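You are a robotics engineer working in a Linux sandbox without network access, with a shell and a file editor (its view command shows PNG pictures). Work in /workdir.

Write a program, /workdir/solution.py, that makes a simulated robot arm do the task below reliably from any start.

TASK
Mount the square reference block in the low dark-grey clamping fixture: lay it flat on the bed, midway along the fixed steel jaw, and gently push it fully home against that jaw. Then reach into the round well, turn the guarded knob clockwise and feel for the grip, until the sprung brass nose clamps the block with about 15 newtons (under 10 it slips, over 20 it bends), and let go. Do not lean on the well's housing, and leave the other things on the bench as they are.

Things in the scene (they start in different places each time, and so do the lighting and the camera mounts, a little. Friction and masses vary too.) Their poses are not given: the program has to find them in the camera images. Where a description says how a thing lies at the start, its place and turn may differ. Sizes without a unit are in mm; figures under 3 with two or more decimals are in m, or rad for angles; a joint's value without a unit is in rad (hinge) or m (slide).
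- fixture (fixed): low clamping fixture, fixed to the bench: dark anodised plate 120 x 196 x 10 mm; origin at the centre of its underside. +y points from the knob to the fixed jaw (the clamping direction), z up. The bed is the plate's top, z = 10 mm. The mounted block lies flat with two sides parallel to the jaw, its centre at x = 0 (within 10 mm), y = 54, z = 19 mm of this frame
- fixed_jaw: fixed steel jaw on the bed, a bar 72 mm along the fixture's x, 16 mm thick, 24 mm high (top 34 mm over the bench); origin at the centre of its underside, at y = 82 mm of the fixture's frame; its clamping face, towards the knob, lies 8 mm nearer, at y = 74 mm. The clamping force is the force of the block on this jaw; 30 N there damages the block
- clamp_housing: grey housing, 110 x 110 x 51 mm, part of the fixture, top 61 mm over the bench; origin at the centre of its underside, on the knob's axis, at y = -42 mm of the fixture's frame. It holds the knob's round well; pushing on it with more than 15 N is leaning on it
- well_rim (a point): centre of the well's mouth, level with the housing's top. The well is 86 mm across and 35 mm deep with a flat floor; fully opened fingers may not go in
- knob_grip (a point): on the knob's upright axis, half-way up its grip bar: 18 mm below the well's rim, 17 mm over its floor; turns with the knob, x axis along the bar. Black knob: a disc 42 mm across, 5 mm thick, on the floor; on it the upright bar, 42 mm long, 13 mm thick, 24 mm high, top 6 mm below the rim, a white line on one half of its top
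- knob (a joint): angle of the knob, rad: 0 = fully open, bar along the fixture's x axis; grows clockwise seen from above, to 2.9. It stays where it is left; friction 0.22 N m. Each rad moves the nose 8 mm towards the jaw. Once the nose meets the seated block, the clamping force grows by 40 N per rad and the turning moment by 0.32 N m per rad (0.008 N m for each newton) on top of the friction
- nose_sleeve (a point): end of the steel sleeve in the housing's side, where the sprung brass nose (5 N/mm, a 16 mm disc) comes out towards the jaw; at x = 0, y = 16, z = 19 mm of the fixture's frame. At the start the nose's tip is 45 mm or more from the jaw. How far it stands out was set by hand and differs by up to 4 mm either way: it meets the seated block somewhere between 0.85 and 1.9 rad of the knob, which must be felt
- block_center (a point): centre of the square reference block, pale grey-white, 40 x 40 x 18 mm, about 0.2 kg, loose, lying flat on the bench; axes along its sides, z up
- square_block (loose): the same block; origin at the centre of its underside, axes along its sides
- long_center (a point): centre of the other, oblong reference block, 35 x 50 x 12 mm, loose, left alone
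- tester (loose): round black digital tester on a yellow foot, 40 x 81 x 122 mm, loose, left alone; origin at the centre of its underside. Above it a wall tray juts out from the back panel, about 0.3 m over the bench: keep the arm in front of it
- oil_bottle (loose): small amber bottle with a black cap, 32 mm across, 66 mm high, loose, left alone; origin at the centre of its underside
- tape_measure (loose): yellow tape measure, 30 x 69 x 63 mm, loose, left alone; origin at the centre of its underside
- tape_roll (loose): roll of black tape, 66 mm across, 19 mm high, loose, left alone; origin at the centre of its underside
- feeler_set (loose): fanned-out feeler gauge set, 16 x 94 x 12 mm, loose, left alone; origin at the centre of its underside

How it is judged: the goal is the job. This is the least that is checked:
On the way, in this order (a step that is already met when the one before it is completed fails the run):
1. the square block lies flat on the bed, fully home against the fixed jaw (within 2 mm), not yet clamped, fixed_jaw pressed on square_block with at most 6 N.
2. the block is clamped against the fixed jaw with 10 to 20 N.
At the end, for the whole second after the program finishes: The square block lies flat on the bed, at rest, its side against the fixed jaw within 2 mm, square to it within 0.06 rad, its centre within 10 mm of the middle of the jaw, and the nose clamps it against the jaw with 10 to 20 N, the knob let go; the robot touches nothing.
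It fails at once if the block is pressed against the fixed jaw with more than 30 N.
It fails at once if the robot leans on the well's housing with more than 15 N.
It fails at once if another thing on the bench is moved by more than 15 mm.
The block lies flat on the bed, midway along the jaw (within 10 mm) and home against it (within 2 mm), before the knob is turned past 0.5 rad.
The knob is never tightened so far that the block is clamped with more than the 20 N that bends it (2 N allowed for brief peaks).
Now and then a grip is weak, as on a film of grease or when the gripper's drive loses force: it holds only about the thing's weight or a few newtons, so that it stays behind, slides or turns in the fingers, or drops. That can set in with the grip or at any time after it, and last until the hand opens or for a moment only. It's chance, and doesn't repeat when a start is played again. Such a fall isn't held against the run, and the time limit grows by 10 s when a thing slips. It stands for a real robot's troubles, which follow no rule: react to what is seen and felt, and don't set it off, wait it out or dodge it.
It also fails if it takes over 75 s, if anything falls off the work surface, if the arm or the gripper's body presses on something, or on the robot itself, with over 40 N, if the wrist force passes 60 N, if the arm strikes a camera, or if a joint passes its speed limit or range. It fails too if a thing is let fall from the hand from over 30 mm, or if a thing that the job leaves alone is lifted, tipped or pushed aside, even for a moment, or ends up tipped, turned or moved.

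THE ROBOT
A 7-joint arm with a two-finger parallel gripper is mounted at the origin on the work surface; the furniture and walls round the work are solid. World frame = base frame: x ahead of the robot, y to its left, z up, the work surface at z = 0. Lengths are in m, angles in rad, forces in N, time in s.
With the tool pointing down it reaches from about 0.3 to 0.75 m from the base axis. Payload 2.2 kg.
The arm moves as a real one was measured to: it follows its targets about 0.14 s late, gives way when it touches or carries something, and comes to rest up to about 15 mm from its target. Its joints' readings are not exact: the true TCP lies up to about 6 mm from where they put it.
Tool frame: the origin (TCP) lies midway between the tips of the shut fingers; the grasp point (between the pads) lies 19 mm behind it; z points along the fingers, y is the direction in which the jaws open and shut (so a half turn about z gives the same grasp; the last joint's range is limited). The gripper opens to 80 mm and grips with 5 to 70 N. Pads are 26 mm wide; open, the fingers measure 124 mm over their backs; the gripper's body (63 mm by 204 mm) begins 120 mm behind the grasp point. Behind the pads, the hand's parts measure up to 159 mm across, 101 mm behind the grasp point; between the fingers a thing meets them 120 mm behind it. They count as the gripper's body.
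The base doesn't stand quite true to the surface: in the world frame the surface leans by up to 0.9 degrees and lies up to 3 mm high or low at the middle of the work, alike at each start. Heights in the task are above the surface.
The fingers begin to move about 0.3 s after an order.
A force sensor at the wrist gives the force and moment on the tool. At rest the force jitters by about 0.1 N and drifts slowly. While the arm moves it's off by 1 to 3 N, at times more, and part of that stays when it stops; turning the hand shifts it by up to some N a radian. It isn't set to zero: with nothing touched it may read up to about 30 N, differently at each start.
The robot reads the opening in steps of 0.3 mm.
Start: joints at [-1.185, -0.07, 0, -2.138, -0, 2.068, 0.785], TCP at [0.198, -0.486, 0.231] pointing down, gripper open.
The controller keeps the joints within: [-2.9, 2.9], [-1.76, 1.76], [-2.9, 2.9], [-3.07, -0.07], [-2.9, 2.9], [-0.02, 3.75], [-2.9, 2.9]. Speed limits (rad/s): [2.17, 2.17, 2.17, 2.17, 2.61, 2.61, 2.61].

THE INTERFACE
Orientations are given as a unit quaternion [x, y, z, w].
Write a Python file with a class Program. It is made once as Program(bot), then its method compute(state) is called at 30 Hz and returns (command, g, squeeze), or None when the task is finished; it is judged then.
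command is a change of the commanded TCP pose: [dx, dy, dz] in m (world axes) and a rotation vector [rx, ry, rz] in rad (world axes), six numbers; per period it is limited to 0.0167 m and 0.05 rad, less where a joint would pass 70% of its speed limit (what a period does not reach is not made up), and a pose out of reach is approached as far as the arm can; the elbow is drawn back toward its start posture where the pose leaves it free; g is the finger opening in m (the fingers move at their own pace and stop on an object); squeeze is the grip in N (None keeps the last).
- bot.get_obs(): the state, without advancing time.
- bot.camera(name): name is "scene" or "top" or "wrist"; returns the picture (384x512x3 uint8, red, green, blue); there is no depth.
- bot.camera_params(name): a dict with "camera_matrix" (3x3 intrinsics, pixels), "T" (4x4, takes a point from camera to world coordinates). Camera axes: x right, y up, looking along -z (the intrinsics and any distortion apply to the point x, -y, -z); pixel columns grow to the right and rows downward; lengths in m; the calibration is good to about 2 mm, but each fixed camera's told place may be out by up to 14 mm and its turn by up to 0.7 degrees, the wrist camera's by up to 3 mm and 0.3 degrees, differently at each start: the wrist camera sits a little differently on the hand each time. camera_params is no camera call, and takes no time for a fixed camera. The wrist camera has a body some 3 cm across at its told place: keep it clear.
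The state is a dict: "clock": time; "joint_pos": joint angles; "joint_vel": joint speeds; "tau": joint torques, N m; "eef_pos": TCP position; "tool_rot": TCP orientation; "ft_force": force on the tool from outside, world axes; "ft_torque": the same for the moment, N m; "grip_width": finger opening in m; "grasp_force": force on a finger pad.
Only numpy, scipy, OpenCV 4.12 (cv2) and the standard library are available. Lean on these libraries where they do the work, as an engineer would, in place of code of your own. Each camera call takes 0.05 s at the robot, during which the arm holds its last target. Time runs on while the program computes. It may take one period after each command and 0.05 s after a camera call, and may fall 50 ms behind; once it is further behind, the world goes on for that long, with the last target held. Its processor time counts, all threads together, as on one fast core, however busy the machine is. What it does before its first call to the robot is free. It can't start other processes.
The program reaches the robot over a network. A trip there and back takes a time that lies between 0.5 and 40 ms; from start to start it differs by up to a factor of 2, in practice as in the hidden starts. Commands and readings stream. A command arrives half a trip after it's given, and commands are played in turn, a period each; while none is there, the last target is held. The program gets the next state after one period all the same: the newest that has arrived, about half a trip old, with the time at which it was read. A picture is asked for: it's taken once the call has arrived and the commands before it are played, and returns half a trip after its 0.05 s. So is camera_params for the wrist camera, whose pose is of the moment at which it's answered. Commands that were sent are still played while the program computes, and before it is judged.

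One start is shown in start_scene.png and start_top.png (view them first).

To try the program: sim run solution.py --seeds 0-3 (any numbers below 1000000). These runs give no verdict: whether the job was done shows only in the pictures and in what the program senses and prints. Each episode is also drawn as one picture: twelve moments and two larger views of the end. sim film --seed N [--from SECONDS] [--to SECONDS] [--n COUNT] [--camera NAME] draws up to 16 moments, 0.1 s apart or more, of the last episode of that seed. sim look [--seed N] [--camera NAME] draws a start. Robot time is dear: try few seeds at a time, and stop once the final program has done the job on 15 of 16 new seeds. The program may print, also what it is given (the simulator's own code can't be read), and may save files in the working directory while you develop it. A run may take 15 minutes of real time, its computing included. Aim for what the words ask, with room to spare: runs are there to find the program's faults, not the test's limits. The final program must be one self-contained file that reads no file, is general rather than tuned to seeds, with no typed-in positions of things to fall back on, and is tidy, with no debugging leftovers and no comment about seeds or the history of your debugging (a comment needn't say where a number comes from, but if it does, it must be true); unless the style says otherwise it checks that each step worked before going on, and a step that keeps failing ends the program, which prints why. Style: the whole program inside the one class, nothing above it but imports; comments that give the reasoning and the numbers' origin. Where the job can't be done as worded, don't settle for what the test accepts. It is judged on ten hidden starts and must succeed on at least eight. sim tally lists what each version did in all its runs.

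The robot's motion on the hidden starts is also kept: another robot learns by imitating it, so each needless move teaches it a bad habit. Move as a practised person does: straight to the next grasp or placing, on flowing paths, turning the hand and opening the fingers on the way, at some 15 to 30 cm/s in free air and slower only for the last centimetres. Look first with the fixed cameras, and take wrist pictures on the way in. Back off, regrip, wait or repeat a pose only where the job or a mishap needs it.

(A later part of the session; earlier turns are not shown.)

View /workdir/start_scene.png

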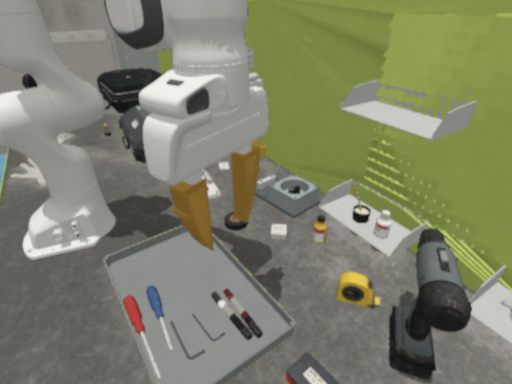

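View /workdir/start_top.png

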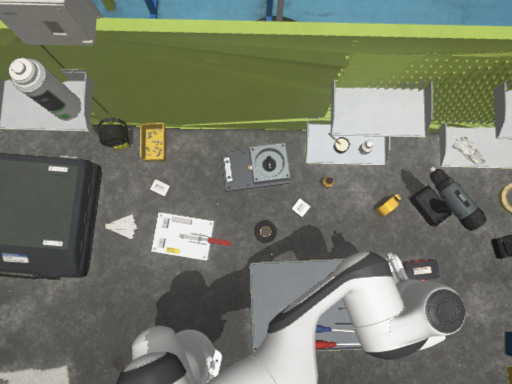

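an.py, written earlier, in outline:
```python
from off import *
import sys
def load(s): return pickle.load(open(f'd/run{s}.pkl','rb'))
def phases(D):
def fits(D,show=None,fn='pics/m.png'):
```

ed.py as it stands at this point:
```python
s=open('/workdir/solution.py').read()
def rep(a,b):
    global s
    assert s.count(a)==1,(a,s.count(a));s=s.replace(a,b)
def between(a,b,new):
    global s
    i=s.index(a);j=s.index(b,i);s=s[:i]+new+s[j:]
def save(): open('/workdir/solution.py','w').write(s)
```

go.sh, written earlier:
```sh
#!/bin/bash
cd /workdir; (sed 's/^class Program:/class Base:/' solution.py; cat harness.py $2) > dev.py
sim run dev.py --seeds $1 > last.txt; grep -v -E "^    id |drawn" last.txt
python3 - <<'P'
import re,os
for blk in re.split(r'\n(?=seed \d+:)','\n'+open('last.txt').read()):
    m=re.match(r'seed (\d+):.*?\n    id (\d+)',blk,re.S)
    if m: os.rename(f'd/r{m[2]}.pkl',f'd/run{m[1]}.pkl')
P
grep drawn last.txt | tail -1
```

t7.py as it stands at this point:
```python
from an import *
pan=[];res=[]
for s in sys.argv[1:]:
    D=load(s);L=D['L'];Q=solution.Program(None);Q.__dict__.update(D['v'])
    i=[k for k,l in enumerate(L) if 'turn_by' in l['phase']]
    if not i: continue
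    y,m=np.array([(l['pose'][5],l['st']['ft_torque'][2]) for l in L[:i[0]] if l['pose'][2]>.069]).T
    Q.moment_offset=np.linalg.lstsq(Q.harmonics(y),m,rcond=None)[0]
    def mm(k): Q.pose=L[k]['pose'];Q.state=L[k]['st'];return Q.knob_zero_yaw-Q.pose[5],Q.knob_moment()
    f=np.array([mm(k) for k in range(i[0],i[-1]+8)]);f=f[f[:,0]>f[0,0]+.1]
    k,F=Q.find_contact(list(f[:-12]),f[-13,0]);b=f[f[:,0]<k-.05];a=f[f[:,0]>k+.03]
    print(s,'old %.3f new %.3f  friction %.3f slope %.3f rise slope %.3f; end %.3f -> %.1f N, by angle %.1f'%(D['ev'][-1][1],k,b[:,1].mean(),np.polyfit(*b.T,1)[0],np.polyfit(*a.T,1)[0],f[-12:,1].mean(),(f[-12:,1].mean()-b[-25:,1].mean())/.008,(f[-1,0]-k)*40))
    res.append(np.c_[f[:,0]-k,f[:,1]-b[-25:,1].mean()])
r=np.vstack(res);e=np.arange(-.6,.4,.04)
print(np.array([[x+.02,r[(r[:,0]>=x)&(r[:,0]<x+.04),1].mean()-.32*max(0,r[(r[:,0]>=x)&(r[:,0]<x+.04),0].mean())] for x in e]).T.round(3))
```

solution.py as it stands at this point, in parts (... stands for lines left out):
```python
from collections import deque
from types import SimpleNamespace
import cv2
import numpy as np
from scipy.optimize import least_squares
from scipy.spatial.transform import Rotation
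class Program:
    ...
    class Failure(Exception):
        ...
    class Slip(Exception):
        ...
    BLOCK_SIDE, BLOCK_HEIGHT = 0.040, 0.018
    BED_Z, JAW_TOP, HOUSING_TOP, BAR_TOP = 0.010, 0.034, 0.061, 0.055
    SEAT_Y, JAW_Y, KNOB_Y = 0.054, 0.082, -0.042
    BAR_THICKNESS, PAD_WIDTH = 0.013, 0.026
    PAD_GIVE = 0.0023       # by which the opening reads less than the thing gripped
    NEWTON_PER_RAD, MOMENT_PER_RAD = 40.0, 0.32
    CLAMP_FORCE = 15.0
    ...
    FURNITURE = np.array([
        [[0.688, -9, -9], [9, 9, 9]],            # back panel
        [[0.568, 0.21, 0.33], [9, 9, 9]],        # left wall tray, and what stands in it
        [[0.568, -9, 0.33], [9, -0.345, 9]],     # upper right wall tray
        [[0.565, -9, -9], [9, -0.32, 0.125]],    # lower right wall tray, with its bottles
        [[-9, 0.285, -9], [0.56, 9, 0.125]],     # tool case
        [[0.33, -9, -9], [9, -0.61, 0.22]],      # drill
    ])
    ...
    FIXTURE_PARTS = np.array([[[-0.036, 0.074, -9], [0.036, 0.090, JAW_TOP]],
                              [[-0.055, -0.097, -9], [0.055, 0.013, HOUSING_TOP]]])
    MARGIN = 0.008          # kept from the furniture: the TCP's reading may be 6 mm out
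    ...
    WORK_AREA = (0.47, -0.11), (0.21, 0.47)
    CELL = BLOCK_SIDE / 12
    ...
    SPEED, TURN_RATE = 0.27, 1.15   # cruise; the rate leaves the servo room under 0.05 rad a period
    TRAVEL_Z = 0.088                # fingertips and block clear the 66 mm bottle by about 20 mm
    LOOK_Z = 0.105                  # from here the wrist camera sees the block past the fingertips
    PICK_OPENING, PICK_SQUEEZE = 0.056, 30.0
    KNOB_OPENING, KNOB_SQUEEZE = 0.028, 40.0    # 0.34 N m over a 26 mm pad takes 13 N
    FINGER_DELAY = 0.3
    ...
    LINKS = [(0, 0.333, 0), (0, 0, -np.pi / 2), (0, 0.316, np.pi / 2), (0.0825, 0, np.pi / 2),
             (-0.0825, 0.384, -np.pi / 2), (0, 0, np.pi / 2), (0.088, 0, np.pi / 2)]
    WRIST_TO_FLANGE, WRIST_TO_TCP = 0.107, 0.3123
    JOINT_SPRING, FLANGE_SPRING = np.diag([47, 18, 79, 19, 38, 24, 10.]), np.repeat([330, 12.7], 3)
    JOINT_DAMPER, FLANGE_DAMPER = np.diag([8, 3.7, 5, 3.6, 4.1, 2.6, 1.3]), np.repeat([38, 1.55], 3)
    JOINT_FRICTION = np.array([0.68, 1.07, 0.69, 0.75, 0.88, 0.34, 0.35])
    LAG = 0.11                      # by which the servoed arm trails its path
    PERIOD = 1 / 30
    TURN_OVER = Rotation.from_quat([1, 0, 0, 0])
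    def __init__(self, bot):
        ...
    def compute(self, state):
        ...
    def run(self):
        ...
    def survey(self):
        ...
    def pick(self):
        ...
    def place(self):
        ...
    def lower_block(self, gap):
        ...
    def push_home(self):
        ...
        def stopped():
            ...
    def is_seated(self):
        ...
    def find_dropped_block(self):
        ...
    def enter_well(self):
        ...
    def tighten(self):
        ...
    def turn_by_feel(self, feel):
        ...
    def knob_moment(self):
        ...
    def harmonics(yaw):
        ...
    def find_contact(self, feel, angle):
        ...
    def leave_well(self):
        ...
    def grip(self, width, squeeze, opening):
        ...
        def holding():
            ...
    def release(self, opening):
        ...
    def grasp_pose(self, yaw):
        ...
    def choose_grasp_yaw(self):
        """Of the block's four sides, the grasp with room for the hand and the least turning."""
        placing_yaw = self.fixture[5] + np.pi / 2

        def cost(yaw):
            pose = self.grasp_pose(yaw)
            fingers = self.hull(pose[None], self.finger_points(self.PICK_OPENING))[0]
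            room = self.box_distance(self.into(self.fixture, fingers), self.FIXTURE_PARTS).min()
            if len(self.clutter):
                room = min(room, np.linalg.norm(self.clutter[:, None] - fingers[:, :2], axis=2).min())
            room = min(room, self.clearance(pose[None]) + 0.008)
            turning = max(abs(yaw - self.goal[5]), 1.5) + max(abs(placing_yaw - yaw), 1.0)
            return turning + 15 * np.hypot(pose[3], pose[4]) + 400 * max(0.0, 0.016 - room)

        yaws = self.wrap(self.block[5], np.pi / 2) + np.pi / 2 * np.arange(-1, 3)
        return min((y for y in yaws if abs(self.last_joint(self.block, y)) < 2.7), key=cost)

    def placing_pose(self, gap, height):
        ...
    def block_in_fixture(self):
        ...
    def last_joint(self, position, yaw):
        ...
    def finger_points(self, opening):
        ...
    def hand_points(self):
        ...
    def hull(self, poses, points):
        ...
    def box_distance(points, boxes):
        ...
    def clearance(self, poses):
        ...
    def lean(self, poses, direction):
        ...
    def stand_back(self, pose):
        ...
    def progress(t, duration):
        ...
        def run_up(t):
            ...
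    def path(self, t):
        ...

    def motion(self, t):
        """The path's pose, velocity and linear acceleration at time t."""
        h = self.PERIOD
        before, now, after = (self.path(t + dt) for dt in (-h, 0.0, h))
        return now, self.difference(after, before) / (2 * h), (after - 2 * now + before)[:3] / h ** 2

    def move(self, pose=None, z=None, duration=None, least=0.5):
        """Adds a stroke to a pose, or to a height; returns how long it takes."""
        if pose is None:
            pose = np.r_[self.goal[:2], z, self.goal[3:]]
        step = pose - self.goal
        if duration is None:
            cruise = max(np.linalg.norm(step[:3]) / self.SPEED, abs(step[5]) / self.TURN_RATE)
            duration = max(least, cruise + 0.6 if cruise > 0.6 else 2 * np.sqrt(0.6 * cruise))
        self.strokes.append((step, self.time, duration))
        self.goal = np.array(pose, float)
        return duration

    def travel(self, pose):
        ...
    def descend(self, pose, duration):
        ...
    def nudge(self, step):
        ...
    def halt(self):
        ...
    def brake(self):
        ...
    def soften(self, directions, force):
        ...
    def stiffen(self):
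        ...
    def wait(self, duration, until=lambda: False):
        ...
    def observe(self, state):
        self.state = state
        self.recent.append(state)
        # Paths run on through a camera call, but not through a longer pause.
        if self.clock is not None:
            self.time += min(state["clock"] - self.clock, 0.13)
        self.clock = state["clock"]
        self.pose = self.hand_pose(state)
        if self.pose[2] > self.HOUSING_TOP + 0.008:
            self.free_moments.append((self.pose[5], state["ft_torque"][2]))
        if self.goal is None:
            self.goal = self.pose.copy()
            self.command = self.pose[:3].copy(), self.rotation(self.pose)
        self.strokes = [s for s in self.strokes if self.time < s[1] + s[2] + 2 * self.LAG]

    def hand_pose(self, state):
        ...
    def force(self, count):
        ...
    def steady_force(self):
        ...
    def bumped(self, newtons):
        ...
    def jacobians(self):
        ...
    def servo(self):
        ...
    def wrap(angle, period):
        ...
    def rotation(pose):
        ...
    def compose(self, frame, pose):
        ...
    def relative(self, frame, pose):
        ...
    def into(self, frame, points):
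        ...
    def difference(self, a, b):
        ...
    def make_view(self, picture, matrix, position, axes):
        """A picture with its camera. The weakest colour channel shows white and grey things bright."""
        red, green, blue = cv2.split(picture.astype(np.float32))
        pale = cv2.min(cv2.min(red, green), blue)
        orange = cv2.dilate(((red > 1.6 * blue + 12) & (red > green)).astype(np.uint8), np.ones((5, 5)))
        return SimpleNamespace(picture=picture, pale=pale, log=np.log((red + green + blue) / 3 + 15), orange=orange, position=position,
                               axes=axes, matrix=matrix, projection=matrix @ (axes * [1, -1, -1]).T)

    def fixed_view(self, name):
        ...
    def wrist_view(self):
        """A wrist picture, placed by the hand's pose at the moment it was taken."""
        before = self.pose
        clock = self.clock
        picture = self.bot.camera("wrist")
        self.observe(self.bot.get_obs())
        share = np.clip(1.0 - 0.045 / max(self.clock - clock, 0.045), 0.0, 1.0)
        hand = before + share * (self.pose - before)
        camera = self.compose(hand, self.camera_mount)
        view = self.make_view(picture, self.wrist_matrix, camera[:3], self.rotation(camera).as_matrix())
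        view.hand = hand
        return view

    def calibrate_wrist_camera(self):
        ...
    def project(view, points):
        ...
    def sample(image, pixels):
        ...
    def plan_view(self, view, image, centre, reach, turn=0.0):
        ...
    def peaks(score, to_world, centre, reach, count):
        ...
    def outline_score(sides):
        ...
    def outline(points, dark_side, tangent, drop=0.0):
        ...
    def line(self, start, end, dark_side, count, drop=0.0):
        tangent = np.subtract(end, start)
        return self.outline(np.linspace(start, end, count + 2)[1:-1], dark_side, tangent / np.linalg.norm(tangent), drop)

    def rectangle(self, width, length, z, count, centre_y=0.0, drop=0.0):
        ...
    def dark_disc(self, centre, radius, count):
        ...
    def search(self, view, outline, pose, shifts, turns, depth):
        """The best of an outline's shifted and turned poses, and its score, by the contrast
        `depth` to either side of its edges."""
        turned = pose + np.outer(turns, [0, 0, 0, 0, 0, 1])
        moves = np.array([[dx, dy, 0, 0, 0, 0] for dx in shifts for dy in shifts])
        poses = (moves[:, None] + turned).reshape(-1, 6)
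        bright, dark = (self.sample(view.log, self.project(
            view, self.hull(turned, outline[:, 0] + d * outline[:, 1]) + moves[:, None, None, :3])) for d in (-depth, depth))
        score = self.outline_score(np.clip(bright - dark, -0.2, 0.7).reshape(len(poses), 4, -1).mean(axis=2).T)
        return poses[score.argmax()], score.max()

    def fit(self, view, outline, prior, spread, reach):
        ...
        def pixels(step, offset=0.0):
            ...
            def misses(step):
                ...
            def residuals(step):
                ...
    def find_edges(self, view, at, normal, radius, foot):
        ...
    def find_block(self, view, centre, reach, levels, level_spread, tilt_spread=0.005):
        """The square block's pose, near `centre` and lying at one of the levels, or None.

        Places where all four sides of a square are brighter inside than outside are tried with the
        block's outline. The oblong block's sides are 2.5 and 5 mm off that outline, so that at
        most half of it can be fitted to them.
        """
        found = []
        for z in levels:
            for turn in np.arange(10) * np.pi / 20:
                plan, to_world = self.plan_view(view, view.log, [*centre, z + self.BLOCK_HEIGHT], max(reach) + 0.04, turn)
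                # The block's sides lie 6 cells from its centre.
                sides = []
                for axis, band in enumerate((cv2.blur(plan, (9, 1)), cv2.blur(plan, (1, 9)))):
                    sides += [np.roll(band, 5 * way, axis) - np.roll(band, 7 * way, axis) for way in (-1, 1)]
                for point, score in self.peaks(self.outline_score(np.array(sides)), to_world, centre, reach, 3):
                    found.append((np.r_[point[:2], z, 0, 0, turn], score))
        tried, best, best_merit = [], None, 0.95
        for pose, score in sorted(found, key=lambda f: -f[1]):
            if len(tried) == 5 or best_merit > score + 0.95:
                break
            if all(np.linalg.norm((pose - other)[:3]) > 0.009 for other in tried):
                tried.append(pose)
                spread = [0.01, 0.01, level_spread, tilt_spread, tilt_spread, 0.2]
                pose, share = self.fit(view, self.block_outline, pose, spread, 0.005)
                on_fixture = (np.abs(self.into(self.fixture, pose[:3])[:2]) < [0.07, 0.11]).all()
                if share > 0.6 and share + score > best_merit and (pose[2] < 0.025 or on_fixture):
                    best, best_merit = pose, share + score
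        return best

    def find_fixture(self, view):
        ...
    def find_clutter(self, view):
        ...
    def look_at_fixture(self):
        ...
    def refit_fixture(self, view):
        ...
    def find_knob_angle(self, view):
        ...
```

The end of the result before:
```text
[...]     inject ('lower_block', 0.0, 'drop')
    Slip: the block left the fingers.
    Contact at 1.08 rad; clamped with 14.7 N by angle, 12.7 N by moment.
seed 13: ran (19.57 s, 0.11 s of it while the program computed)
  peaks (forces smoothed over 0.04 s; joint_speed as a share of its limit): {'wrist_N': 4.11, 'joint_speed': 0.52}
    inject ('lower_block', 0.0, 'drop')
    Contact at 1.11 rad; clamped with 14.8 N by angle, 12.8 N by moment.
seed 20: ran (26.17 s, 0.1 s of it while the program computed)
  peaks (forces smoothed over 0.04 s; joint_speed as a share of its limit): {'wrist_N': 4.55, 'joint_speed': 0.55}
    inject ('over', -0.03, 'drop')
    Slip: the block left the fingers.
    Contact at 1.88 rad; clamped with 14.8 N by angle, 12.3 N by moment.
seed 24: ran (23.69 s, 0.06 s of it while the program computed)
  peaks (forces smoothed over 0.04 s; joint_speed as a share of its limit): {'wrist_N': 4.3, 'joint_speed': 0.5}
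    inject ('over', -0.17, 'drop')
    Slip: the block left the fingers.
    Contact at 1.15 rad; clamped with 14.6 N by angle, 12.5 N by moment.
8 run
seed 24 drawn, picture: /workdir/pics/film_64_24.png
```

```bash
cd /workdir; python3 - <<'E'
from an import *
o=[]
for s in (0,2,4,7,10,20,24):
    D=load(s);seen=[]
    for f in D['fits']:
        if f['phase']=='find_block' and f['hand'] is not None and f['share']>.6: print(s,round(f['t'],1),P.relative(D['v']['fixture'],f['pose']).round(3),round(f['share'],2));seen.append(f)
    for f in seen[1:2]+(seen[-1:] if s==2 else []): o.append(draw(P,P.make_view(f['pic'],*f['cam']),[(f['outline'],f['pose'])],2)[150:600,300:750])
cv2.imwrite('pics/m.png',np.vstack([np.hstack(o[:4]),np.hstack(o[4:8])]))
E
python3 t7.py 0 2 4 7 10 13 20 24 | head -8; ls pics/film*_20.png
```

View /workdir/pics/m.png

```text
0 2.3 [ 0.026 -0.175 -0.002 -0.001 -0.003  1.483] 1.0
0 7.5 [ 0.003  0.052  0.01   0.027 -0.024  1.484] 1.0
0 8.1 [ 0.003  0.052  0.009  0.023 -0.031  1.485] 1.0
2 2.3 [-0.058 -0.175 -0.002  0.001 -0.007  1.594] 1.0
2 5.4 [-0.058 -0.175 -0.002  0.03  -0.014  1.591] 1.0
2 7.4 [-0.057 -0.175 -0.003  0.008  0.002  1.587] 1.0
2 12.3 [0.009 0.043 0.008 0.018 0.04  1.288] 1.0
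2 13.2 [ 0.01   0.043  0.009 -0.013  0.029  1.294] 1.0
4 2.7 [-0.003 -0.158 -0.004  0.006 -0.007  1.104] 1.0
4 6.3 [-0.007 -0.158 -0.004  0.017 -0.011  1.104] 1.0
4 7.0 [-0.007 -0.157 -0.005  0.011 -0.015  1.104] 1.0
7 2.5 [-0.138 -0.248 -0.003  0.003 -0.     0.771] 1.0
7 7.2 [-0.021  0.052  0.006  0.031 -0.016  1.487] 1.0
7 7.9 [-0.021  0.053  0.007  0.01  -0.035  1.485] 0.85
7 7.9 [-0.022  0.072  0.006  0.176  0.114 -0.037] 0.65
10 2.3 [-0.12  -0.058 -0.001 -0.001  0.001  0.879] 1.0
10 8.9 [ 0.003  0.053  0.009  0.018 -0.012  1.583] 1.0
10 9.5 [ 0.004  0.053  0.009 -0.015 -0.022  1.584] 1.0
20 3.6 [-0.071  0.225  0.002  0.003 -0.006  1.421] 1.0
20 6.9 [-0.076  0.22   0.003 -0.01   0.002  1.421] 1.0
20 7.7 [-0.076  0.22   0.003 -0.001  0.013  1.421] 1.0
24 2.3 [-0.142 -0.117 -0.001  0.002 -0.001  0.333] 1.0
24 5.6 [-0.143 -0.117 -0.001  0.044  0.003  0.324] 1.0
24 7.5 [-0.142 -0.118 -0.001 -0.022 -0.024  0.339] 1.0
0 old 1.220 new 1.220  friction 0.224 slope -0.003 rise slope 0.261; end 0.330 -> 13.4 N, by angle 14.9
2 old 1.572 new 1.572  friction 0.229 slope 0.001 rise slope 0.257; end 0.340 -> 13.9 N, by angle 14.8
4 old 0.976 new 0.976  friction 0.227 slope 0.001 rise slope 0.254; end 0.330 -> 12.8 N, by angle 14.8
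7 old 1.469 new 1.468  friction 0.226 slope 0.004 rise slope 0.280; end 0.341 -> 14.2 N, by angle 14.8
10 old 1.080 new 1.080  friction 0.223 slope 0.000 rise slope 0.255; end 0.326 -> 13.0 N, by angle 14.8
13 old 1.112 new 1.112  friction 0.223 slope 0.000 rise slope 0.299; end 0.341 -> 14.5 N, by angle 14.8
20 old 1.883 new 1.884  friction 0.229 slope 0.013 rise slope 0.261; end 0.353 -> 14.1 N, by angle 14.9
24 old 1.152 new 1.148  friction 0.233 slope -0.001 rise slope 0.264; end 0.342 -> 13.7 N, by angle 14.8
pics/film_64_20.png
```

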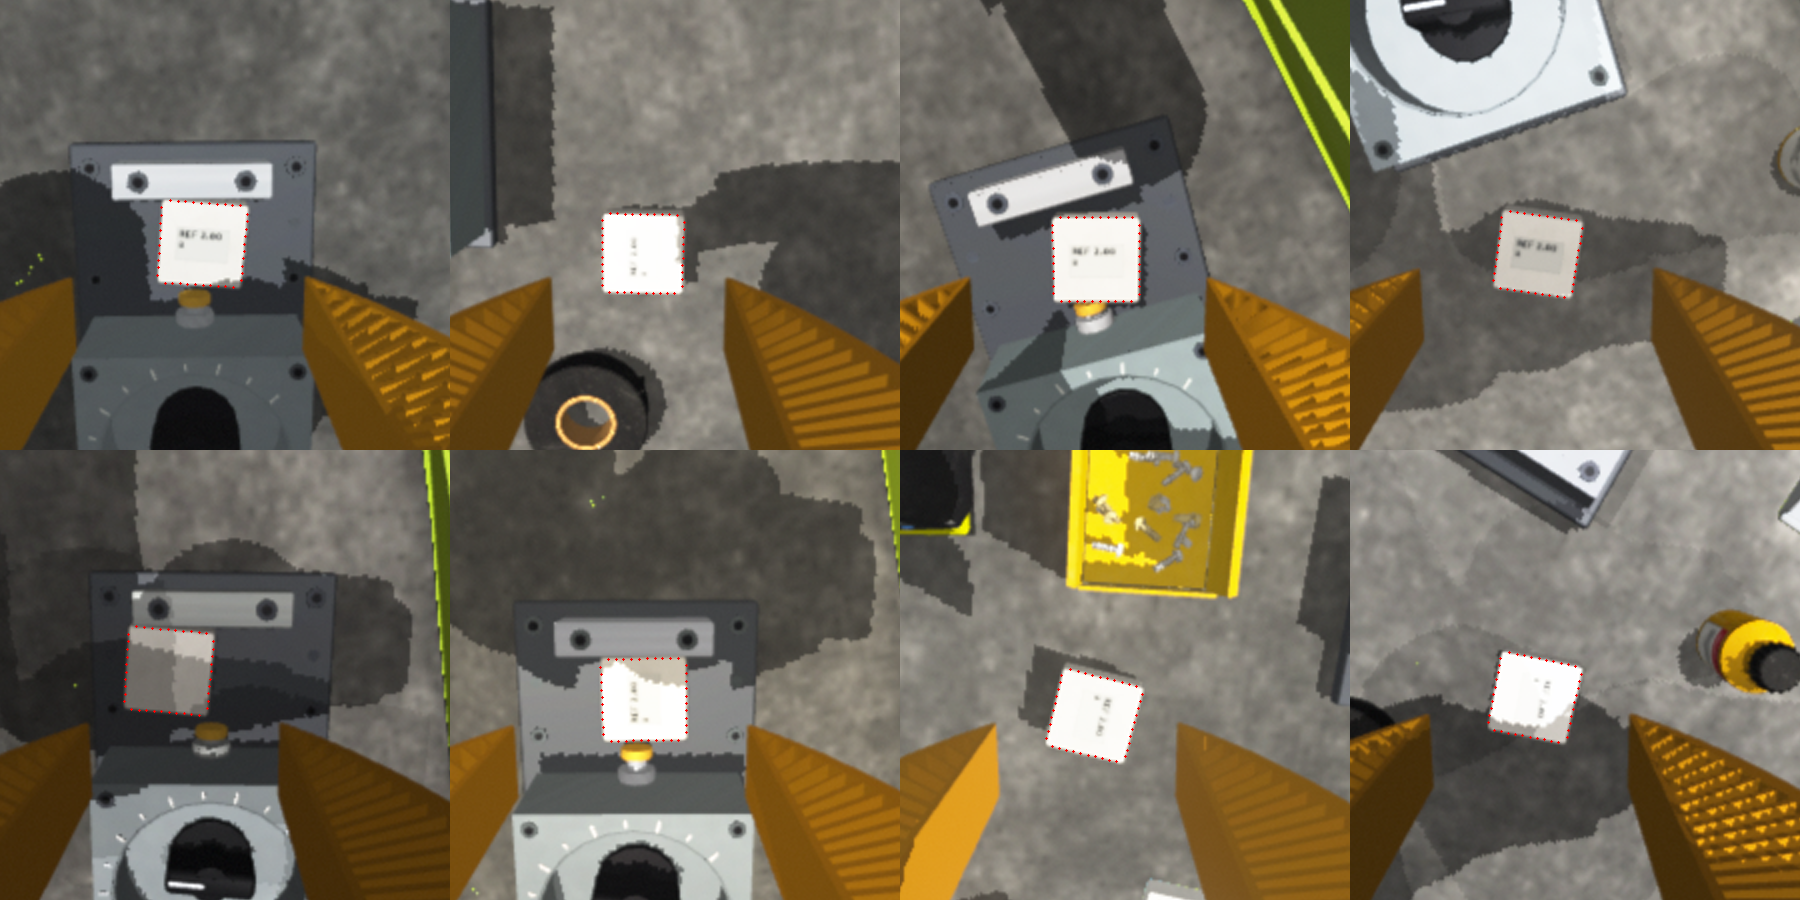

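```bash
cd /workdir; python3 - <<'E'
from ed import *
rep('''            turning = max(abs(yaw - self.goal[5]), 1.5) + max(abs(placing_yaw - yaw), 1.0)
            return turning +''','''            # In seconds: both legs' times, with charges for turning, leaning and lack of room.
            legs = np.array([pose - self.goal, seat - pose])
            time = sum(self.cruise_time(leg) + 0.3 * abs(leg[5]) for leg in legs)
            return time +''')
rep('''        placing_yaw = self.fixture[5] + np.pi / 2
''','''        seat = self.compose(self.fixture, [0, self.SEAT_Y, self.BED_Z, 0, 0, np.pi / 2])
''')
rep('''            cruise = max(np.linalg.norm(step[:3]) / self.SPEED, abs(step[5]) / self.TURN_RATE)
''','''            cruise = self.cruise_time(step)
''')
rep('''    def move(self, pose=None''','''    def cruise_time(self, step):
        return max(np.linalg.norm(step[:3]) / self.SPEED, abs(step[5]) / self.TURN_RATE)

    def move(self, pose=None''')
save()
E
sed -n 1,440p solution.py; awk 'length>120{print FILENAME":"FNR": "length}' solution.py
```

```text
from collections import deque
from types import SimpleNamespace

import cv2
import numpy as np
from scipy.optimize import least_squares
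from scipy.spatial.transform import Rotation


class Program:
    """Mounts the square block in the fixture and clamps it by feel.

    The job is a generator (`run`) that is advanced once a period. It sets goals; `servo` turns
    them into commands. A pose is (x, y, z, roll, pitch, yaw) in the world. The hand's frame is the
    tool frame turned over about x, so that z points up the fingers and all angles but yaw are
    zero when the tool points down. Units are m, rad, N and s.
    """

    class Failure(Exception):
        """A step cannot be done; the message says why."""

    class Slip(Exception):
        """The block is no longer held."""

    # The things, from the task's description. The fixture's frame is used as given there.
    BLOCK_SIDE, BLOCK_HEIGHT = 0.040, 0.018
    BED_Z, JAW_TOP, HOUSING_TOP, BAR_TOP = 0.010, 0.034, 0.061, 0.055
    SEAT_Y, JAW_Y, KNOB_Y = 0.054, 0.082, -0.042
    BAR_THICKNESS, PAD_WIDTH = 0.013, 0.026
    PAD_GIVE = 0.0023       # by which the opening reads less than the thing gripped
    NEWTON_PER_RAD, MOMENT_PER_RAD = 40.0, 0.32
    CLAMP_FORCE = 15.0

    # Built-in furniture that the hand must keep out of, as boxes (low corner, high corner). The
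    # back panel was found by touch; the rest was measured in the fixed cameras' pictures.
    FURNITURE = np.array([
        [[0.688, -9, -9], [9, 9, 9]],            # back panel
        [[0.568, 0.21, 0.33], [9, 9, 9]],        # left wall tray, and what stands in it
        [[0.568, -9, 0.33], [9, -0.345, 9]],     # upper right wall tray
        [[0.565, -9, -9], [9, -0.32, 0.125]],    # lower right wall tray, with its bottles
        [[-9, 0.285, -9], [0.56, 9, 0.125]],     # tool case
        [[0.33, -9, -9], [9, -0.61, 0.22]],      # drill
    ])
    # Jaw and housing, in the fixture's frame.
    FIXTURE_PARTS = np.array([[[-0.036, 0.074, -9], [0.036, 0.090, JAW_TOP]],
                              [[-0.055, -0.097, -9], [0.055, 0.013, HOUSING_TOP]]])
    MARGIN = 0.008          # kept from the furniture: the TCP's reading may be 6 mm out

    # The part of the bench that is searched (centre, half sizes), and the plan views' cell.
    WORK_AREA = (0.47, -0.11), (0.21, 0.47)
    CELL = BLOCK_SIDE / 12

    # Motion.
    SPEED, TURN_RATE = 0.27, 1.15   # cruise; the rate leaves the servo room under 0.05 rad a period
    TRAVEL_Z = 0.088                # fingertips and block clear the 66 mm bottle by about 20 mm
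    LOOK_Z = 0.105                  # from here the wrist camera sees the block past the fingertips
    PICK_OPENING, PICK_SQUEEZE = 0.056, 30.0
    KNOB_OPENING, KNOB_SQUEEZE = 0.028, 40.0    # 0.34 N m over a 26 mm pad takes 13 N
    FINGER_DELAY = 0.3

    # The arm: link table (a, d, alpha) and a spring, damper and friction model fitted to its
    # logged free motion. Springs and dampers act at the joints and at the flange.
    LINKS = [(0, 0.333, 0), (0, 0, -np.pi / 2), (0, 0.316, np.pi / 2), (0.0825, 0, np.pi / 2),
             (-0.0825, 0.384, -np.pi / 2), (0, 0, np.pi / 2), (0.088, 0, np.pi / 2)]
    WRIST_TO_FLANGE, WRIST_TO_TCP = 0.107, 0.3123
    JOINT_SPRING, FLANGE_SPRING = np.diag([47, 18, 79, 19, 38, 24, 10.]), np.repeat([330, 12.7], 3)
    JOINT_DAMPER, FLANGE_DAMPER = np.diag([8, 3.7, 5, 3.6, 4.1, 2.6, 1.3]), np.repeat([38, 1.55], 3)
    JOINT_FRICTION = np.array([0.68, 1.07, 0.69, 0.75, 0.88, 0.34, 0.35])
    LAG = 0.11                      # by which the servoed arm trails its path
    PERIOD = 1 / 30
    TURN_OVER = Rotation.from_quat([1, 0, 0, 0])

    def __init__(self, bot):
        self.bot = bot
        self.job = self.run()
        self.opening, self.squeeze = 0.080, self.PICK_SQUEEZE
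        self.carrying = self.dropped = False

        self.time, self.clock = 0.0, None   # path time, and the robot's clock when it was updated
        self.goal = None                    # where the path ends
        self.strokes = []                   # (step, start, duration): overlapping parts of the path
        self.command = None                 # position and rotation commanded so far
        self.bias = np.zeros(6)             # the servo's integral
        self.integrate = np.ones(6)         # which axes the integral works on
        self.slide = np.zeros(7)            # the way each joint is sliding, -1 to 1
        self.soft = np.zeros((3, 3))        # projects onto the directions that yield to force
        self.wanted_force = np.zeros(3)     # the sensor's reading to settle at in those directions
        self.free_moments = []              # (yaw, moment about z) read in free air
        self.recent = deque(maxlen=15)      # the last states, for averaging the force sensor

        # Sizes are those of the bright faces and dark marks as measured in wrist pictures.
        self.block_outline = self.rectangle(0.0397, 0.0397, self.BLOCK_HEIGHT, 10, drop=self.BLOCK_HEIGHT)
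        outline = self.rectangle(0.0397, 0.0397, self.BLOCK_HEIGHT, 19, drop=self.BLOCK_HEIGHT)
        self.held_outline = outline[np.abs(outline[:, 0, 0]) > self.PAD_WIDTH / 2]     # clear of the pads
        self.fixture_outline = np.concatenate([
            self.rectangle(0.0712, 0.0152, self.JAW_TOP, 12, self.JAW_Y, self.JAW_TOP - self.BED_Z),
            self.rectangle(0.104, 0.104, self.HOUSING_TOP, 12, self.KNOB_Y),
            self.dark_disc([0, self.KNOB_Y, self.HOUSING_TOP], 0.043, 32)])
        # The jaw's two screws and the foot of the knob, which are dark in any light.
        self.fixture_marks = np.concatenate([
            self.dark_disc([-0.024, self.JAW_Y, self.JAW_TOP], 0.0047, 12),
            self.dark_disc([0.024, self.JAW_Y, self.JAW_TOP], 0.0047, 12),
            self.dark_disc([0, self.KNOB_Y, self.HOUSING_TOP - 0.035], 0.0206, 56)[2:26]])

    def compute(self, state):
        self.observe(state)
        try:
            next(self.job)
        except StopIteration:
            return None
        except self.Failure as why:
            print(f"Stopped: {why}.")
            return None
        return self.servo(), self.opening, self.squeeze

    # ------------------------------------------------------------------ the job

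    def run(self):
        self.survey()
        yield
        for _ in range(4):
            try:
                yield from self.pick()
                yield from self.place()
                if (yield from self.is_seated()):
                    break
                print("The block is not seated: taking it again.")
            except self.Slip as why:
                print(f"Slip: {why}.")
                yield from self.find_dropped_block()
        else:
            raise self.Failure("the block was not seated in four tries")
        yield from self.enter_well()
        yield from self.tighten()
        yield from self.leave_well()

    def survey(self):
        """Finds fixture and block in the top camera, and the wrist camera's place on the hand."""
        top = self.fixed_view("top")
        self.calibrate_wrist_camera()
        self.fixture = self.find_fixture(top)
        self.block = self.find_block(top, *self.WORK_AREA, [0.0], 0.001)
        if self.block is None:
            raise self.Failure("the top camera shows no square block")
        self.clutter = self.find_clutter(top)
        self.fixture_seen_close = False
        self.top_error_known = False

    def pick(self):
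        """Goes to the block, corrects by a wrist picture on the way down, and grips it."""
        yaw = self.choose_grasp_yaw()
        hover = self.grasp_pose(yaw)
        hover[2] = max(self.LOOK_Z, hover[2] + 0.07)
        hover = self.stand_back(hover)
        yield from self.wait(self.travel(hover) - 0.45)
        self.move(z=hover[2] - 0.033, duration=1.0)
        yield from self.wait(0.4)

        view = self.wrist_view()
        # A block that has fallen may have come to rest on the edge of something.
        block = self.find_block(view, self.block[:2], (0.05, 0.05), [self.block[2]],
                                0.002 if self.top_error_known else 0.004, 0.1 if self.dropped else 0.005)
        if block is None:
            raise self.Slip("the block is not where it was expected")
        if not self.top_error_known:
            # The top camera's error is nearly the same all over the bench.
            self.fixture[:2] += (block - self.block)[:2]
            self.clutter += (block - self.block)[:2]
            self.top_error_known = True
        self.block = block
        grasp = self.grasp_pose(yaw + self.wrap(block[5] - yaw, np.pi / 2))
        self.opening = self.PICK_OPENING
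        duration = self.descend(grasp, 1.1)
        # The fingers are told early, so that they start to close as the hand arrives.
        if (yield from self.wait(duration - 0.12, lambda: self.bumped(4.0))):
            self.halt()
            self.move(z=self.goal[2] + 0.002, duration=0.3)
            if self.pose[2] > block[2] + self.BLOCK_HEIGHT - 0.006:
                raise self.Slip("a finger came down on something")

        if not (yield from self.grip(self.BLOCK_SIDE, self.PICK_SQUEEZE, self.PICK_OPENING)):
            raise self.Slip("the fingers have no hold on the block")
        self.carrying = True
        # Gripping squares the block to the pads and centres it; its pitch stays as it lay.
        self.held = self.relative(self.pose, block)
        self.held[[1, 3, 5]] = 0.0

    def place(self):
        """Carries the block over, lowers it between jaw and nose, pushes it home and lets go."""
        gap = 0.003     # the nose leaves 5 mm or more beside the block: pass about midway
        self.move(z=self.TRAVEL_Z, duration=0.8)
        yield from self.wait(0.3)
        hover = self.placing_pose(gap, self.HOUSING_TOP)
        hover[2] = self.TRAVEL_Z
        yield from self.wait(self.travel(self.stand_back(hover)) - 0.35)
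        self.move(z=self.TRAVEL_Z - 0.03, duration=1.0)
        yield from self.wait(0.35)
        self.look_at_fixture()
        yield from self.lower_block(gap)
        yield from self.push_home()

        self.carrying = False
        self.block = self.compose(self.pose, self.held)
        self.opening = self.PICK_OPENING - 0.004
        self.wanted_force = self.rest_force
        yield from self.wait(1.0, lambda: self.state["grip_width"] > self.BLOCK_SIDE + 0.004)
        self.stiffen()

    def lower_block(self, gap):
        """Brings the block down on the bed; if it catches on the way, sidesteps and goes on."""
        for _ in range(4):
            # Aimed just past the bed, to touch it slowly at the end of the stroke.
            duration = self.descend(self.placing_pose(gap, self.BED_Z - 0.001), 1.5)
            caught = yield from self.wait(duration, lambda: self.bumped(3.0))
            self.rest_force = self.steady_force()
            height = self.block_in_fixture()[2]
            # The nose's top is 17 mm over the bed, and 7 mm below the jaw's.
            if not caught or height < self.BED_Z + 0.011:
                return
            on_jaw = height > self.JAW_TOP - 0.0035
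            print(f"The block caught on the {'jaw' if on_jaw else 'nose'}.")
            gap += 0.002 if on_jaw else -0.0015
            self.halt()
            yield from self.wait(self.move(self.placing_pose(gap, height + 0.004), least=0.5))
        raise self.Failure("the block does not go in between jaw and nose")

    def push_home(self):
        """Feels for the bed, then slides the block on it until the jaw stops it."""
        up, to_jaw = self.rotation(self.fixture).apply([[0, 0, 1], [0, 1, 0]])
        self.soften([up], self.rest_force + 3.0 * up)
        if not (yield from self.wait(2.5, lambda: (self.force(3) - self.rest_force) @ up > 1.5)):
            raise self.Failure("the bed was not felt under the block")

        # 4.5 N beats the bed's friction under the block's own weight, and stays under 6 N.
        self.soften([up, to_jaw], self.rest_force + 2.0 * up - 4.5 * to_jaw)

        def stopped():
            advance = (self.recent[-1]["eef_pos"] - self.recent[-5]["eef_pos"]) @ to_jaw
            return (self.rest_force - self.force(4)) @ to_jaw > 3.2 and advance < 0.0003

        if not (yield from self.wait(4.0, stopped)):
            raise self.Failure("the jaw was not felt")

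    def is_seated(self):
        """Starts the hand upwards, and checks in a picture that the block stayed home."""
        self.move(z=self.fixture[2] + self.HOUSING_TOP + 0.016, duration=0.9)
        yield from self.wait(0.2)
        view = self.wrist_view()
        self.refit_fixture(view)
        seat = self.compose(self.fixture, [0, self.SEAT_Y, self.BED_Z, 0, 0, 0])
        # The jaw hides the side that touches it.
        expected = self.compose(seat, [self.into(seat, self.block[:3])[0], 0, 0, 0, 0, 0])
        open_sides = self.block_outline[self.block_outline[:, 1, 1] <= 0]
        block, share = self.fit(view, open_sides, expected, [0.003, 0.003, 0.0005, 0.003, 0.003, 0.05], 0.003)
        if share < 0.5:
            raise self.Slip("the block does not lie flat in its seat")
        self.block = block
        x, y, _, _, _, turn = self.relative(seat, block)
        return abs(x) < 0.007 and abs(y) < 0.0015 and abs(turn) < 0.05

    def find_dropped_block(self):
        """After a slip: goes back over the spot with open fingers, and looks for the block."""
        lost_at = self.recent[-4]["eef_pos"][:2] if self.carrying else self.block[:2]
        self.carrying = False
        self.dropped = True
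        self.stiffen()
        self.brake()
        self.opening = self.PICK_OPENING
        yield from self.wait(self.FINGER_DELAY)
        if self.pose[2] < self.TRAVEL_Z - 0.01:
            yield from self.wait(self.move(z=self.TRAVEL_Z) - 0.3)
        self.opening = 0.080
        yield from self.wait(self.travel(self.stand_back(np.r_[lost_at, self.LOOK_Z, self.goal[3:]])) + self.LAG)
        floor = self.fixture[2] if self.fixture_seen_close else 0.0
        levels = floor + np.array([0.0, self.BED_Z, self.JAW_TOP, self.HOUSING_TOP])
        block = self.find_block(self.wrist_view(), lost_at, (0.14, 0.14), levels, 0.008, 0.15)
        yield
        if block is None:
            # Draw back far enough for the top camera to see the spot past the hand.
            aside = np.r_[0.33, lost_at[1] + (0.3 if lost_at[1] < -0.15 else -0.3), 0.13, 0, 0, self.goal[5]]
            yield from self.wait(self.travel(aside) + self.LAG)
            block = self.find_block(self.fixed_view("top"), *self.WORK_AREA, levels[:1], 0.001)
            yield
        if block is None:
            raise self.Failure("the block cannot be found lying flat after it slipped")
        self.block = block

    def enter_well(self):
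        """Turns the hand to the knob's bar on the way over, and goes down astride it."""
        bar_yaw = self.fixture[5] - self.knob_start
        knob = self.compose(self.fixture, [0, self.KNOB_Y, self.BAR_TOP - 0.016, 0, 0, 0])[:3]
        # Of the two ways to take the bar, use the one that leaves the last joint more room over
        # the whole turn, which may end at 1.9 rad plus the tightening.
        sweep = np.linspace(0.0, 2.3 - self.knob_start, 12)
        yaw = min((bar_yaw, bar_yaw + np.pi),
                  key=lambda yaw: np.abs(self.last_joint(knob, yaw - sweep)).max())
        # Near the back panel the hand leans sideways by a fixed angle, so that the end of its body
        # that swings past the panel clears it and the pads still do not work on the bar.
        turn = np.tile(np.r_[knob, 0, 0, yaw], (len(sweep), 1))
        turn[:, 5] -= sweep
        down = turn[0] + self.lean(turn, [-np.sin(yaw - np.pi / 2), 0.0])

        yield from self.wait(0.2)
        self.opening = self.KNOB_OPENING
        hover = down.copy()
        hover[2] = self.goal[2]
        yield from self.wait(self.travel(hover) - 0.3)
        if (yield from self.wait(self.move(down, least=1.0) - 0.12, lambda: self.bumped(5.0))):
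            self.halt()
            if self.pose[2] > down[2] + 0.006:
                yield from self.wait(self.move(hover))
                raise self.Failure("the fingers met something on the way into the well")
        self.knob = knob
        self.knob_zero_yaw = yaw + self.knob_start

    def tighten(self):
        """Turns the knob until the nose clamps; takes a fresh hold if the grip gives way."""
        feel = []       # (knob angle, moment), kept over regrips
        # The sensor's offset varies as a sine of the hand's yaw, by as much as the moment to be
        # felt. The turns made on the way here have traced that sine.
        yaws, moments = np.array(self.free_moments).T
        self.moment_offset = np.linalg.lstsq(self.harmonics(yaws), moments, rcond=None)[0]
        self.integrate[:3] = 0.0    # the knob now decides where the hand is
        for _ in range(4):
            if not (yield from self.grip(self.BAR_THICKNESS, self.KNOB_SQUEEZE, self.KNOB_OPENING)):
                break
            if (yield from self.turn_by_feel(feel)):
                return
            print("The grip on the knob gave way: taking a fresh hold.")
            yield from self.release(self.KNOB_OPENING - 0.004)
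        yield from self.leave_well()
        raise self.Failure("the fingers get no hold on the knob")

    def turn_by_feel(self, feel):
        """Turns to 15 N past the point where the moment starts to rise. False if the grip failed."""
        overtravel = self.CLAMP_FORCE / self.NEWTON_PER_RAD
        width = self.state["grip_width"]
        start = self.knob_zero_yaw - self.pose[5]
        rate, arrived = 0.0, 0
        while arrived < 6:
            angle = self.knob_zero_yaw - self.pose[5]
            # A bar that lags behind the hand levers the pads apart.
            lag = (self.state["grip_width"] - width) / self.PAD_WIDTH
            if lag > 0.06 or self.state["grasp_force"] < 0.3 * self.KNOB_SQUEEZE:
                self.move(np.r_[self.goal[:5], self.pose[5] + max(lag, 0.0)], least=0.4)
                return False
            # If the hold is off the knob's axis, the hand goes round with it rather than fight it.
            off = (self.pose - self.goal)[:2]
            self.goal[:2] += 0.2 * (off - np.clip(off, -0.0015, 0.0015))
            # The first 0.1 rad only winds up the wrist.
            if angle > start + 0.1 and lag < 0.025 and not arrived:
                feel.append((angle, self.knob_moment()))
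            contact, force = self.find_contact(feel, angle)
            if contact > 2.2:
                yield from self.leave_well()
                raise self.Failure("the nose did not meet the block")
            left = contact + overtravel - (self.knob_zero_yaw - self.goal[5])
            if arrived or left < 0.003:
                arrived += 1
            else:
                rate = min(rate + 0.06, 0.6, np.sqrt(1.6 * left))
                self.nudge([0, 0, 0, 0, 0, -min(rate * self.PERIOD, left)])
            yield
        print(f"Contact at {contact:.2f} rad; clamped with {self.NEWTON_PER_RAD * (angle - contact):.1f} N "
              f"by angle, {force:.1f} N by moment.")
        return True

    def knob_moment(self):
        """The moment against the turn, about the knob's axis; the sensor sits at the wrist."""
        wrist = self.compose(self.pose, [0, 0, self.WRIST_TO_TCP, 0, 0, 0])[:3]
        force = self.state["ft_force"] - self.free_force
        offset = self.harmonics(self.pose[5]) @ self.moment_offset
        return self.state["ft_torque"][2] - offset + np.cross(wrist - self.knob, force)[2]

    @staticmethod
    def harmonics(yaw):
        return np.stack([np.ones_like(yaw), np.cos(yaw), np.sin(yaw)], axis=-1)

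    def find_contact(self, feel, angle):
        """The angle at which the nose met the block, and the clamping force by the moment's rise.

        A nearly level line (friction, and what is left of the sensor's offset) with a bend of the
        known steepness is fitted to the moments of the last 1.2 rad. Until there is a bend, the
        best place for it is the present angle.
        """
        a, moment = np.array([f for f in feel if f[0] > angle - 1.2]).reshape(-1, 2).T
        if len(a) < 10 or angle < 0.8:
            return angle, 0.0
        bends = np.arange(max(0.7, a[0] + 0.15), a[-1] + 0.01, 0.004)
        if not len(bends):
            return angle, 0.0
        rise = self.MOMENT_PER_RAD * np.maximum(a[:, None] - bends, 0.0)
        # The extra row holds the line's slope near zero.
        line = np.vstack([np.c_[np.ones(len(a)), a - a[-1]], [0.0, 1.5]])
        rest = np.vstack([moment[:, None] - rise, np.zeros(len(bends))])
        lines, misfit, _, _ = np.linalg.lstsq(line, rest, rcond=None)
        best = misfit.argmin()
        excess = np.mean(moment[-3:]) - lines[0, best]
        return bends[best], excess * self.NEWTON_PER_RAD / self.MOMENT_PER_RAD

    def leave_well(self):
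        yield from self.release(self.KNOB_OPENING - 0.004)
        self.integrate[:] = 1.0
        yield from self.wait(self.move(z=self.fixture[2] + self.HOUSING_TOP + 0.035, least=0.8) + self.LAG)

    # ------------------------------------------------------------------ fingers

    def grip(self, width, squeeze, opening):
        """Closes on a thing of the given width, again if the grip is weak; says if it holds."""
        def holding():
            last = list(self.recent)[-3:]
            return all(abs(s["grip_width"] + self.PAD_GIVE - width) < 0.0025 and s["grasp_force"] > 0.6 * squeeze
                       for s in last)

        for _ in range(3):
            self.opening, self.squeeze = 0.0, squeeze
            yield from self.wait(self.FINGER_DELAY)
            self.free_force = self.force(4)
            if (yield from self.wait(0.8, holding)):
                return True
            if self.state["grip_width"] < width - 0.006:
                break
            print("The grip is weak: closing again.")
            yield from self.release(opening)
        return False

    def release(self, opening):
        self.opening = opening
        yield from self.wait(1.0, lambda: self.state["grip_width"] > opening - 0.005)

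    # ------------------------------------------------------------------ where to put the hand

    def grasp_pose(self, yaw):
        """Fingertips 4 mm over the ground, leaning away from the back panel only if they must."""
        pose = np.r_[self.block[:2], self.block[2] + 0.004, 0, 0, yaw]
        above = pose + [0, 0, 0.05, 0, 0, 0]
        pose += self.lean(np.array([pose, above]), [-np.sin(yaw), -np.cos(yaw)])
        # Leaning dips a corner of the fingertips.
        pose[2] += abs(pose[3]) * self.BLOCK_SIDE / 2 + abs(pose[4]) * self.PAD_WIDTH / 2
        return pose
solution.py:753: 135
solution.py:841: 121
solution.py:862: 125
solution.py:939: 122
```

```bash
cd /workdir; python3 - <<'E'
from an import *
import glob,re
amp=[]
for fn in sorted(glob.glob('d/run*.pkl')):
    D=pickle.load(open(fn,'rb'));L=[l for l in D['L'] if l['pose'][2]>.069]
    if len(L)<100: continue
    y=np.array([l['pose'][5] for l in L]);W=np.array([np.r_[l['st']['ft_force'],l['st']['ft_torque']] for l in L]);c=np.linalg.lstsq(P.harmonics(y),W,rcond=None)[0];amp.append(np.hypot(c[1],c[2]))
print(np.median(amp,0),np.max(amp,0))
E
python3 - <<'E'
from ed import *
import ed
rep('''    PAD_GIVE = 0.0023       # by which the opening reads less than the thing gripped
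''','')
rep('''    FINGER_DELAY = 0.3
''','''    FINGER_DELAY = 0.3
    PAD_GIVE = 0.0023               # the pads are soft: a gripped thing reads this much thinner
''')
rep('the rest was measured in the fixed','the rest was estimated from the fixed')
rep('''        self.carrying = self.dropped = False

''','''        self.state = self.pose = None       # the newest readings, and the hand's pose in them
        self.wrist_matrix = None            # the wrist camera's intrinsics ...
        self.camera_mount = None            # ... and its pose on the hand

        self.fixture = self.block = None    # their poses, as well as they are known
        self.clutter = None                 # points of other things near the block
        self.held = None                    # the block's pose in the hand
        self.knob_start = None              # the knob's angle before it is touched
        self.knob_zero_yaw = None           # the hand's yaw, on the bar, at a knob angle of zero
        self.top_error_known = self.fixture_seen_close = self.carrying = self.dropped = False

''')
rep('''        self.fixture_seen_close = False
        self.top_error_known = False
''','')
rep('''        self.free_moments = []              # (yaw, moment about z) read in free air
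''','''        self.rest_force = None              # its reading with the block held and touching nothing
        self.free_moments = []              # (yaw, moment) read in free air
''')
rep('''        self.block = block
        grasp = self.grasp_pose(yaw + self.wrap(block[5] - yaw, np.pi / 2))
''','''        # The block is square: call that side its front which the hand's x axis points to.
        quarter_turns = np.round((yaw - block[5]) / (np.pi / 2))
        self.block = block = self.compose(block, [0, 0, 0, 0, 0, quarter_turns * np.pi / 2])
        grasp = self.grasp_pose(yaw + self.wrap(block[5] - yaw, 2 * np.pi))
''')
rep('''            return (self.rest_force - self.force(4)) @ to_jaw > 3.2 and advance < 0.0003

        if not (yield from self.wait(4.0, stopped)):
            raise self.Failure("the jaw was not felt")
''','''            pressing = (self.rest_force - self.force(4)) @ to_jaw > 3.2
            return pressing and advance < 0.0003 and self.block_in_fixture()[1] > self.SEAT_Y - 0.002

        # If it stops short or is never felt to stop, the picture that follows decides.
        yield from self.wait(2.5, stopped)
''')
rep('''        self.knob = knob
''','')
rep('''        yaws, moments = np.array(self.free_moments).T
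        self.moment_offset = np.linalg.lstsq(self.harmonics(yaws), moments, rcond=None)[0]
''','''        readings = np.array(self.free_moments)
        offset = np.linalg.lstsq(self.harmonics(readings[:, 0]), readings[:, 1:], rcond=None)[0]
''')
rep('self.turn_by_feel(feel))','self.turn_by_feel(feel, offset))')
rep('def turn_by_feel(self, feel):','def turn_by_feel(self, feel, offset):')
rep('self.knob_moment()))','self.knob_moment(offset)))')
between('''    def knob_moment(''','''    @staticmethod
    def harmonics''','''    def knob_moment(self, offset):
        """The moment against the turn. It is taken about the hand's own axis, which runs through
        both the sensor and the knob, so that sideways forces add nothing to it."""
        moment = self.state["ft_torque"] - self.harmonics(self.pose[5]) @ offset
        return moment @ self.rotation(self.pose).apply([0, 0, 1])

''')
rep('''            self.free_force = self.force(4)
''','')
rep('''            yield from self.wait(self.FINGER_DELAY)
            if (yield from self.wait(0.8, holding)):''','''            if (yield from self.wait(self.FINGER_DELAY + 0.8, holding)):''')
rep('(self.pose[5], state["ft_torque"][2])','np.r_[self.pose[5], state["ft_torque"]]')
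rep('''        print(f"Contact at''','''        if not 8.0 < force < 20.0:      # the moment alone is good to about 2 N
            yield from self.leave_well()
            raise self.Failure(f"the moment shows a clamping force of {force:.0f} N")
        print(f"Contact at''')
rep('''        orange = cv2.dilate(''','''        # The fingers are orange; edges that they hide are left out of a fit.
        orange = cv2.dilate(''')
rep('''        return SimpleNamespace(picture=picture, pale=pale, log=np.log((red + green + blue) / 3 + 15), orange=orange, position=position,
                               axes=axes, matrix=matrix, projection=matrix @ (axes * [1, -1, -1]).T)''','''        return SimpleNamespace(picture=picture, pale=pale, log=np.log((red + green + blue) / 3 + 15), orange=orange,
                               position=position, axes=axes, matrix=matrix, projection=matrix @ (axes * [1, -1, -1]).T)''')
rep('''        return self.outline(np.linspace(start, end, count + 2)[1:-1], dark_side, tangent / np.linalg.norm(tangent), drop)''','''        points = np.linspace(start, end, count + 2)[1:-1]
        return self.outline(points, dark_side, tangent / np.linalg.norm(tangent), drop)''')
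rep('''        bright, dark = (self.sample(view.log, self.project(
            view, self.hull(turned, outline[:, 0] + d * outline[:, 1]) + moves[:, None, None, :3])) for d in (-depth, depth))
''','''        beside = (self.hull(turned, outline[:, 0] + d * outline[:, 1]) for d in (-depth, depth))
        bright, dark = (self.sample(view.log, self.project(view, p + moves[:, None, None, :3])) for p in beside)
''')
rep('''                plan, to_world = self.plan_view(view, view.log, [*centre, z + self.BLOCK_HEIGHT], max(reach) + 0.04, turn)
''','''                middle = [*centre, z + self.BLOCK_HEIGHT]
                plan, to_world = self.plan_view(view, view.log, middle, max(reach) + 0.04, turn)
''')
rep('''        share = np.clip(1.0 - 0.045''','''        # The picture is exposed about 0.045 s before the state that follows it is read.
        share = np.clip(1.0 - 0.045''')
rep('''                on_fixture =''','''                # Nothing but the fixture could hold the block high over the bench.
                on_fixture =''')
save()
t=open('t7.py').read()
t=t.replace("y,m=np.array([(l['pose'][5],l['st']['ft_torque'][2]) for l in L[:i[0]] if l['pose'][2]>.069]).T","W=np.array([np.r_[l['pose'][5],l['st']['ft_torque']] for l in L[:i[0]] if l['pose'][2]>.069]);y,m=W[:,0],W[:,1:]").replace("Q.knob_moment()","Q.knob_moment(Q.moment_offset)")
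open('t7.py','w').write(t)
E
python3 t7.py 121 119 3 132 | head -4; ./go.sh 133,137,128,113 | grep -v printed; python3 t7.py 133 137 128 113 | head -4; python3 - <<'E'
from an import *
for s in (133,137,128,113):
    D=load(s);L=D['L'];r=[l for l in L if 'turn_by' in l['phase']];p=[l for l in L if 'push_home' in l['phase']]
    print(s,'knob lean',r[0]['pose'][3:5].round(3),'place lean',p[-1]['pose'][3:5].round(3),'held',D['v']['held'].round(3),'q7',np.abs([l['st']['joint_pos'][6] for l in L]).max().round(2),[P.relative(D['v']['fixture'],f['pose']).round(4) for f in D['fits'] if f['phase']=='is_seated'])
E
```

```text
[0.3071 0.3553 0.7023 0.1037 0.1009 0.0745] [0.6223 0.7438 1.9936 0.3044 0.3252 0.2993]
121 old 1.108 new 1.084  friction 0.226 slope -0.002 rise slope 0.295; end 0.345 -> 15.0 N, by angle 15.8
119 old 1.264 new 1.300  friction 0.233 slope -0.000 rise slope 0.272; end 0.331 -> 12.1 N, by angle 13.4
3 old 1.168 new 1.168  friction 0.233 slope -0.001 rise slope 0.281; end 0.344 -> 13.9 N, by angle 14.8
132 old 1.389 new 1.312  friction 0.232 slope 0.005 rise slope 0.262; end 0.364 -> 16.3 N, by angle 18.0
seed 133: ran (20.64 s, 0.05 s of it while the program computed)
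  peaks (forces smoothed over 0.04 s; joint_speed as a share of its limit): {'wrist_N': 4.62, 'joint_speed': 0.55}
    Contact at 1.68 rad; clamped with 14.9 N by angle, 13.0 N by moment.
seed 137: ran (21.13 s, 0.05 s of it while the program computed)
  peaks (forces smoothed over 0.04 s; joint_speed as a share of its limit): {'wrist_N': 5.14, 'joint_speed': 0.48}
    Contact at 1.75 rad; clamped with 14.7 N by angle, 12.8 N by moment.
seed 128: ran (20.61 s, 0.12 s of it while the program computed)
  peaks (forces smoothed over 0.04 s; joint_speed as a share of its limit): {'wrist_N': 3.77, 'joint_speed': 0.51}
    Contact at 1.79 rad; clamped with 14.8 N by angle, 12.3 N by moment.
seed 113: ran (20.47 s)
  peaks (forces smoothed over 0.04 s; joint_speed as a share of its limit): {'wrist_N': 6.14, 'joint_speed': 0.5}
    Contact at 1.62 rad; clamped with 14.6 N by angle, 12.5 N by moment.
4 run
seed 137 drawn, picture: /workdir/pics/film_68_137.png
133 old 1.677 new 1.677  friction 0.228 slope -0.004 rise slope 0.228; end 0.328 -> 12.5 N, by angle 14.9
137 old 1.751 new 1.751  friction 0.232 slope 0.004 rise slope 0.263; end 0.342 -> 13.4 N, by angle 14.8
128 old 1.793 new 1.793  friction 0.230 slope -0.002 rise slope 0.210; end 0.319 -> 11.7 N, by angle 14.9
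113 old 1.619 new 1.615  friction 0.232 slope 0.011 rise slope 0.236; end 0.342 -> 13.2 N, by angle 14.8
133 knob lean [-0.121 -0.001] place lean [-0.093 -0.004] held [ 0.001 -0.    -0.004  0.     0.006 -0.   ] q7 2.56 [array([-0.0007,  0.0543,  0.0098, -0.0001, -0.    ,  0.0015])]
137 knob lean [-0.016 -0.001] place lean [-0.002  0.   ] held [ 0.     0.    -0.005  0.    -0.002 -0.001] q7 2.6 [array([ 0.0005,  0.0542,  0.0097,  0.0001, -0.0002, -0.0041])]
128 knob lean [ 0.    -0.001] place lean [-0.003  0.015] held [ 0.001  0.    -0.005 -0.    -0.014  0.   ] q7 2.45 [array([ 0.0007,  0.0541,  0.01  , -0.    , -0.    ,  0.0013])]
113 knob lean [-0. -0.] place lean [-0.003  0.004] held [ 0.001  0.    -0.004 -0.    -0.002 -0.   ] q7 2.66 [array([ 0.0005,  0.0541,  0.0095, -0.    , -0.0002,  0.0011])]
```

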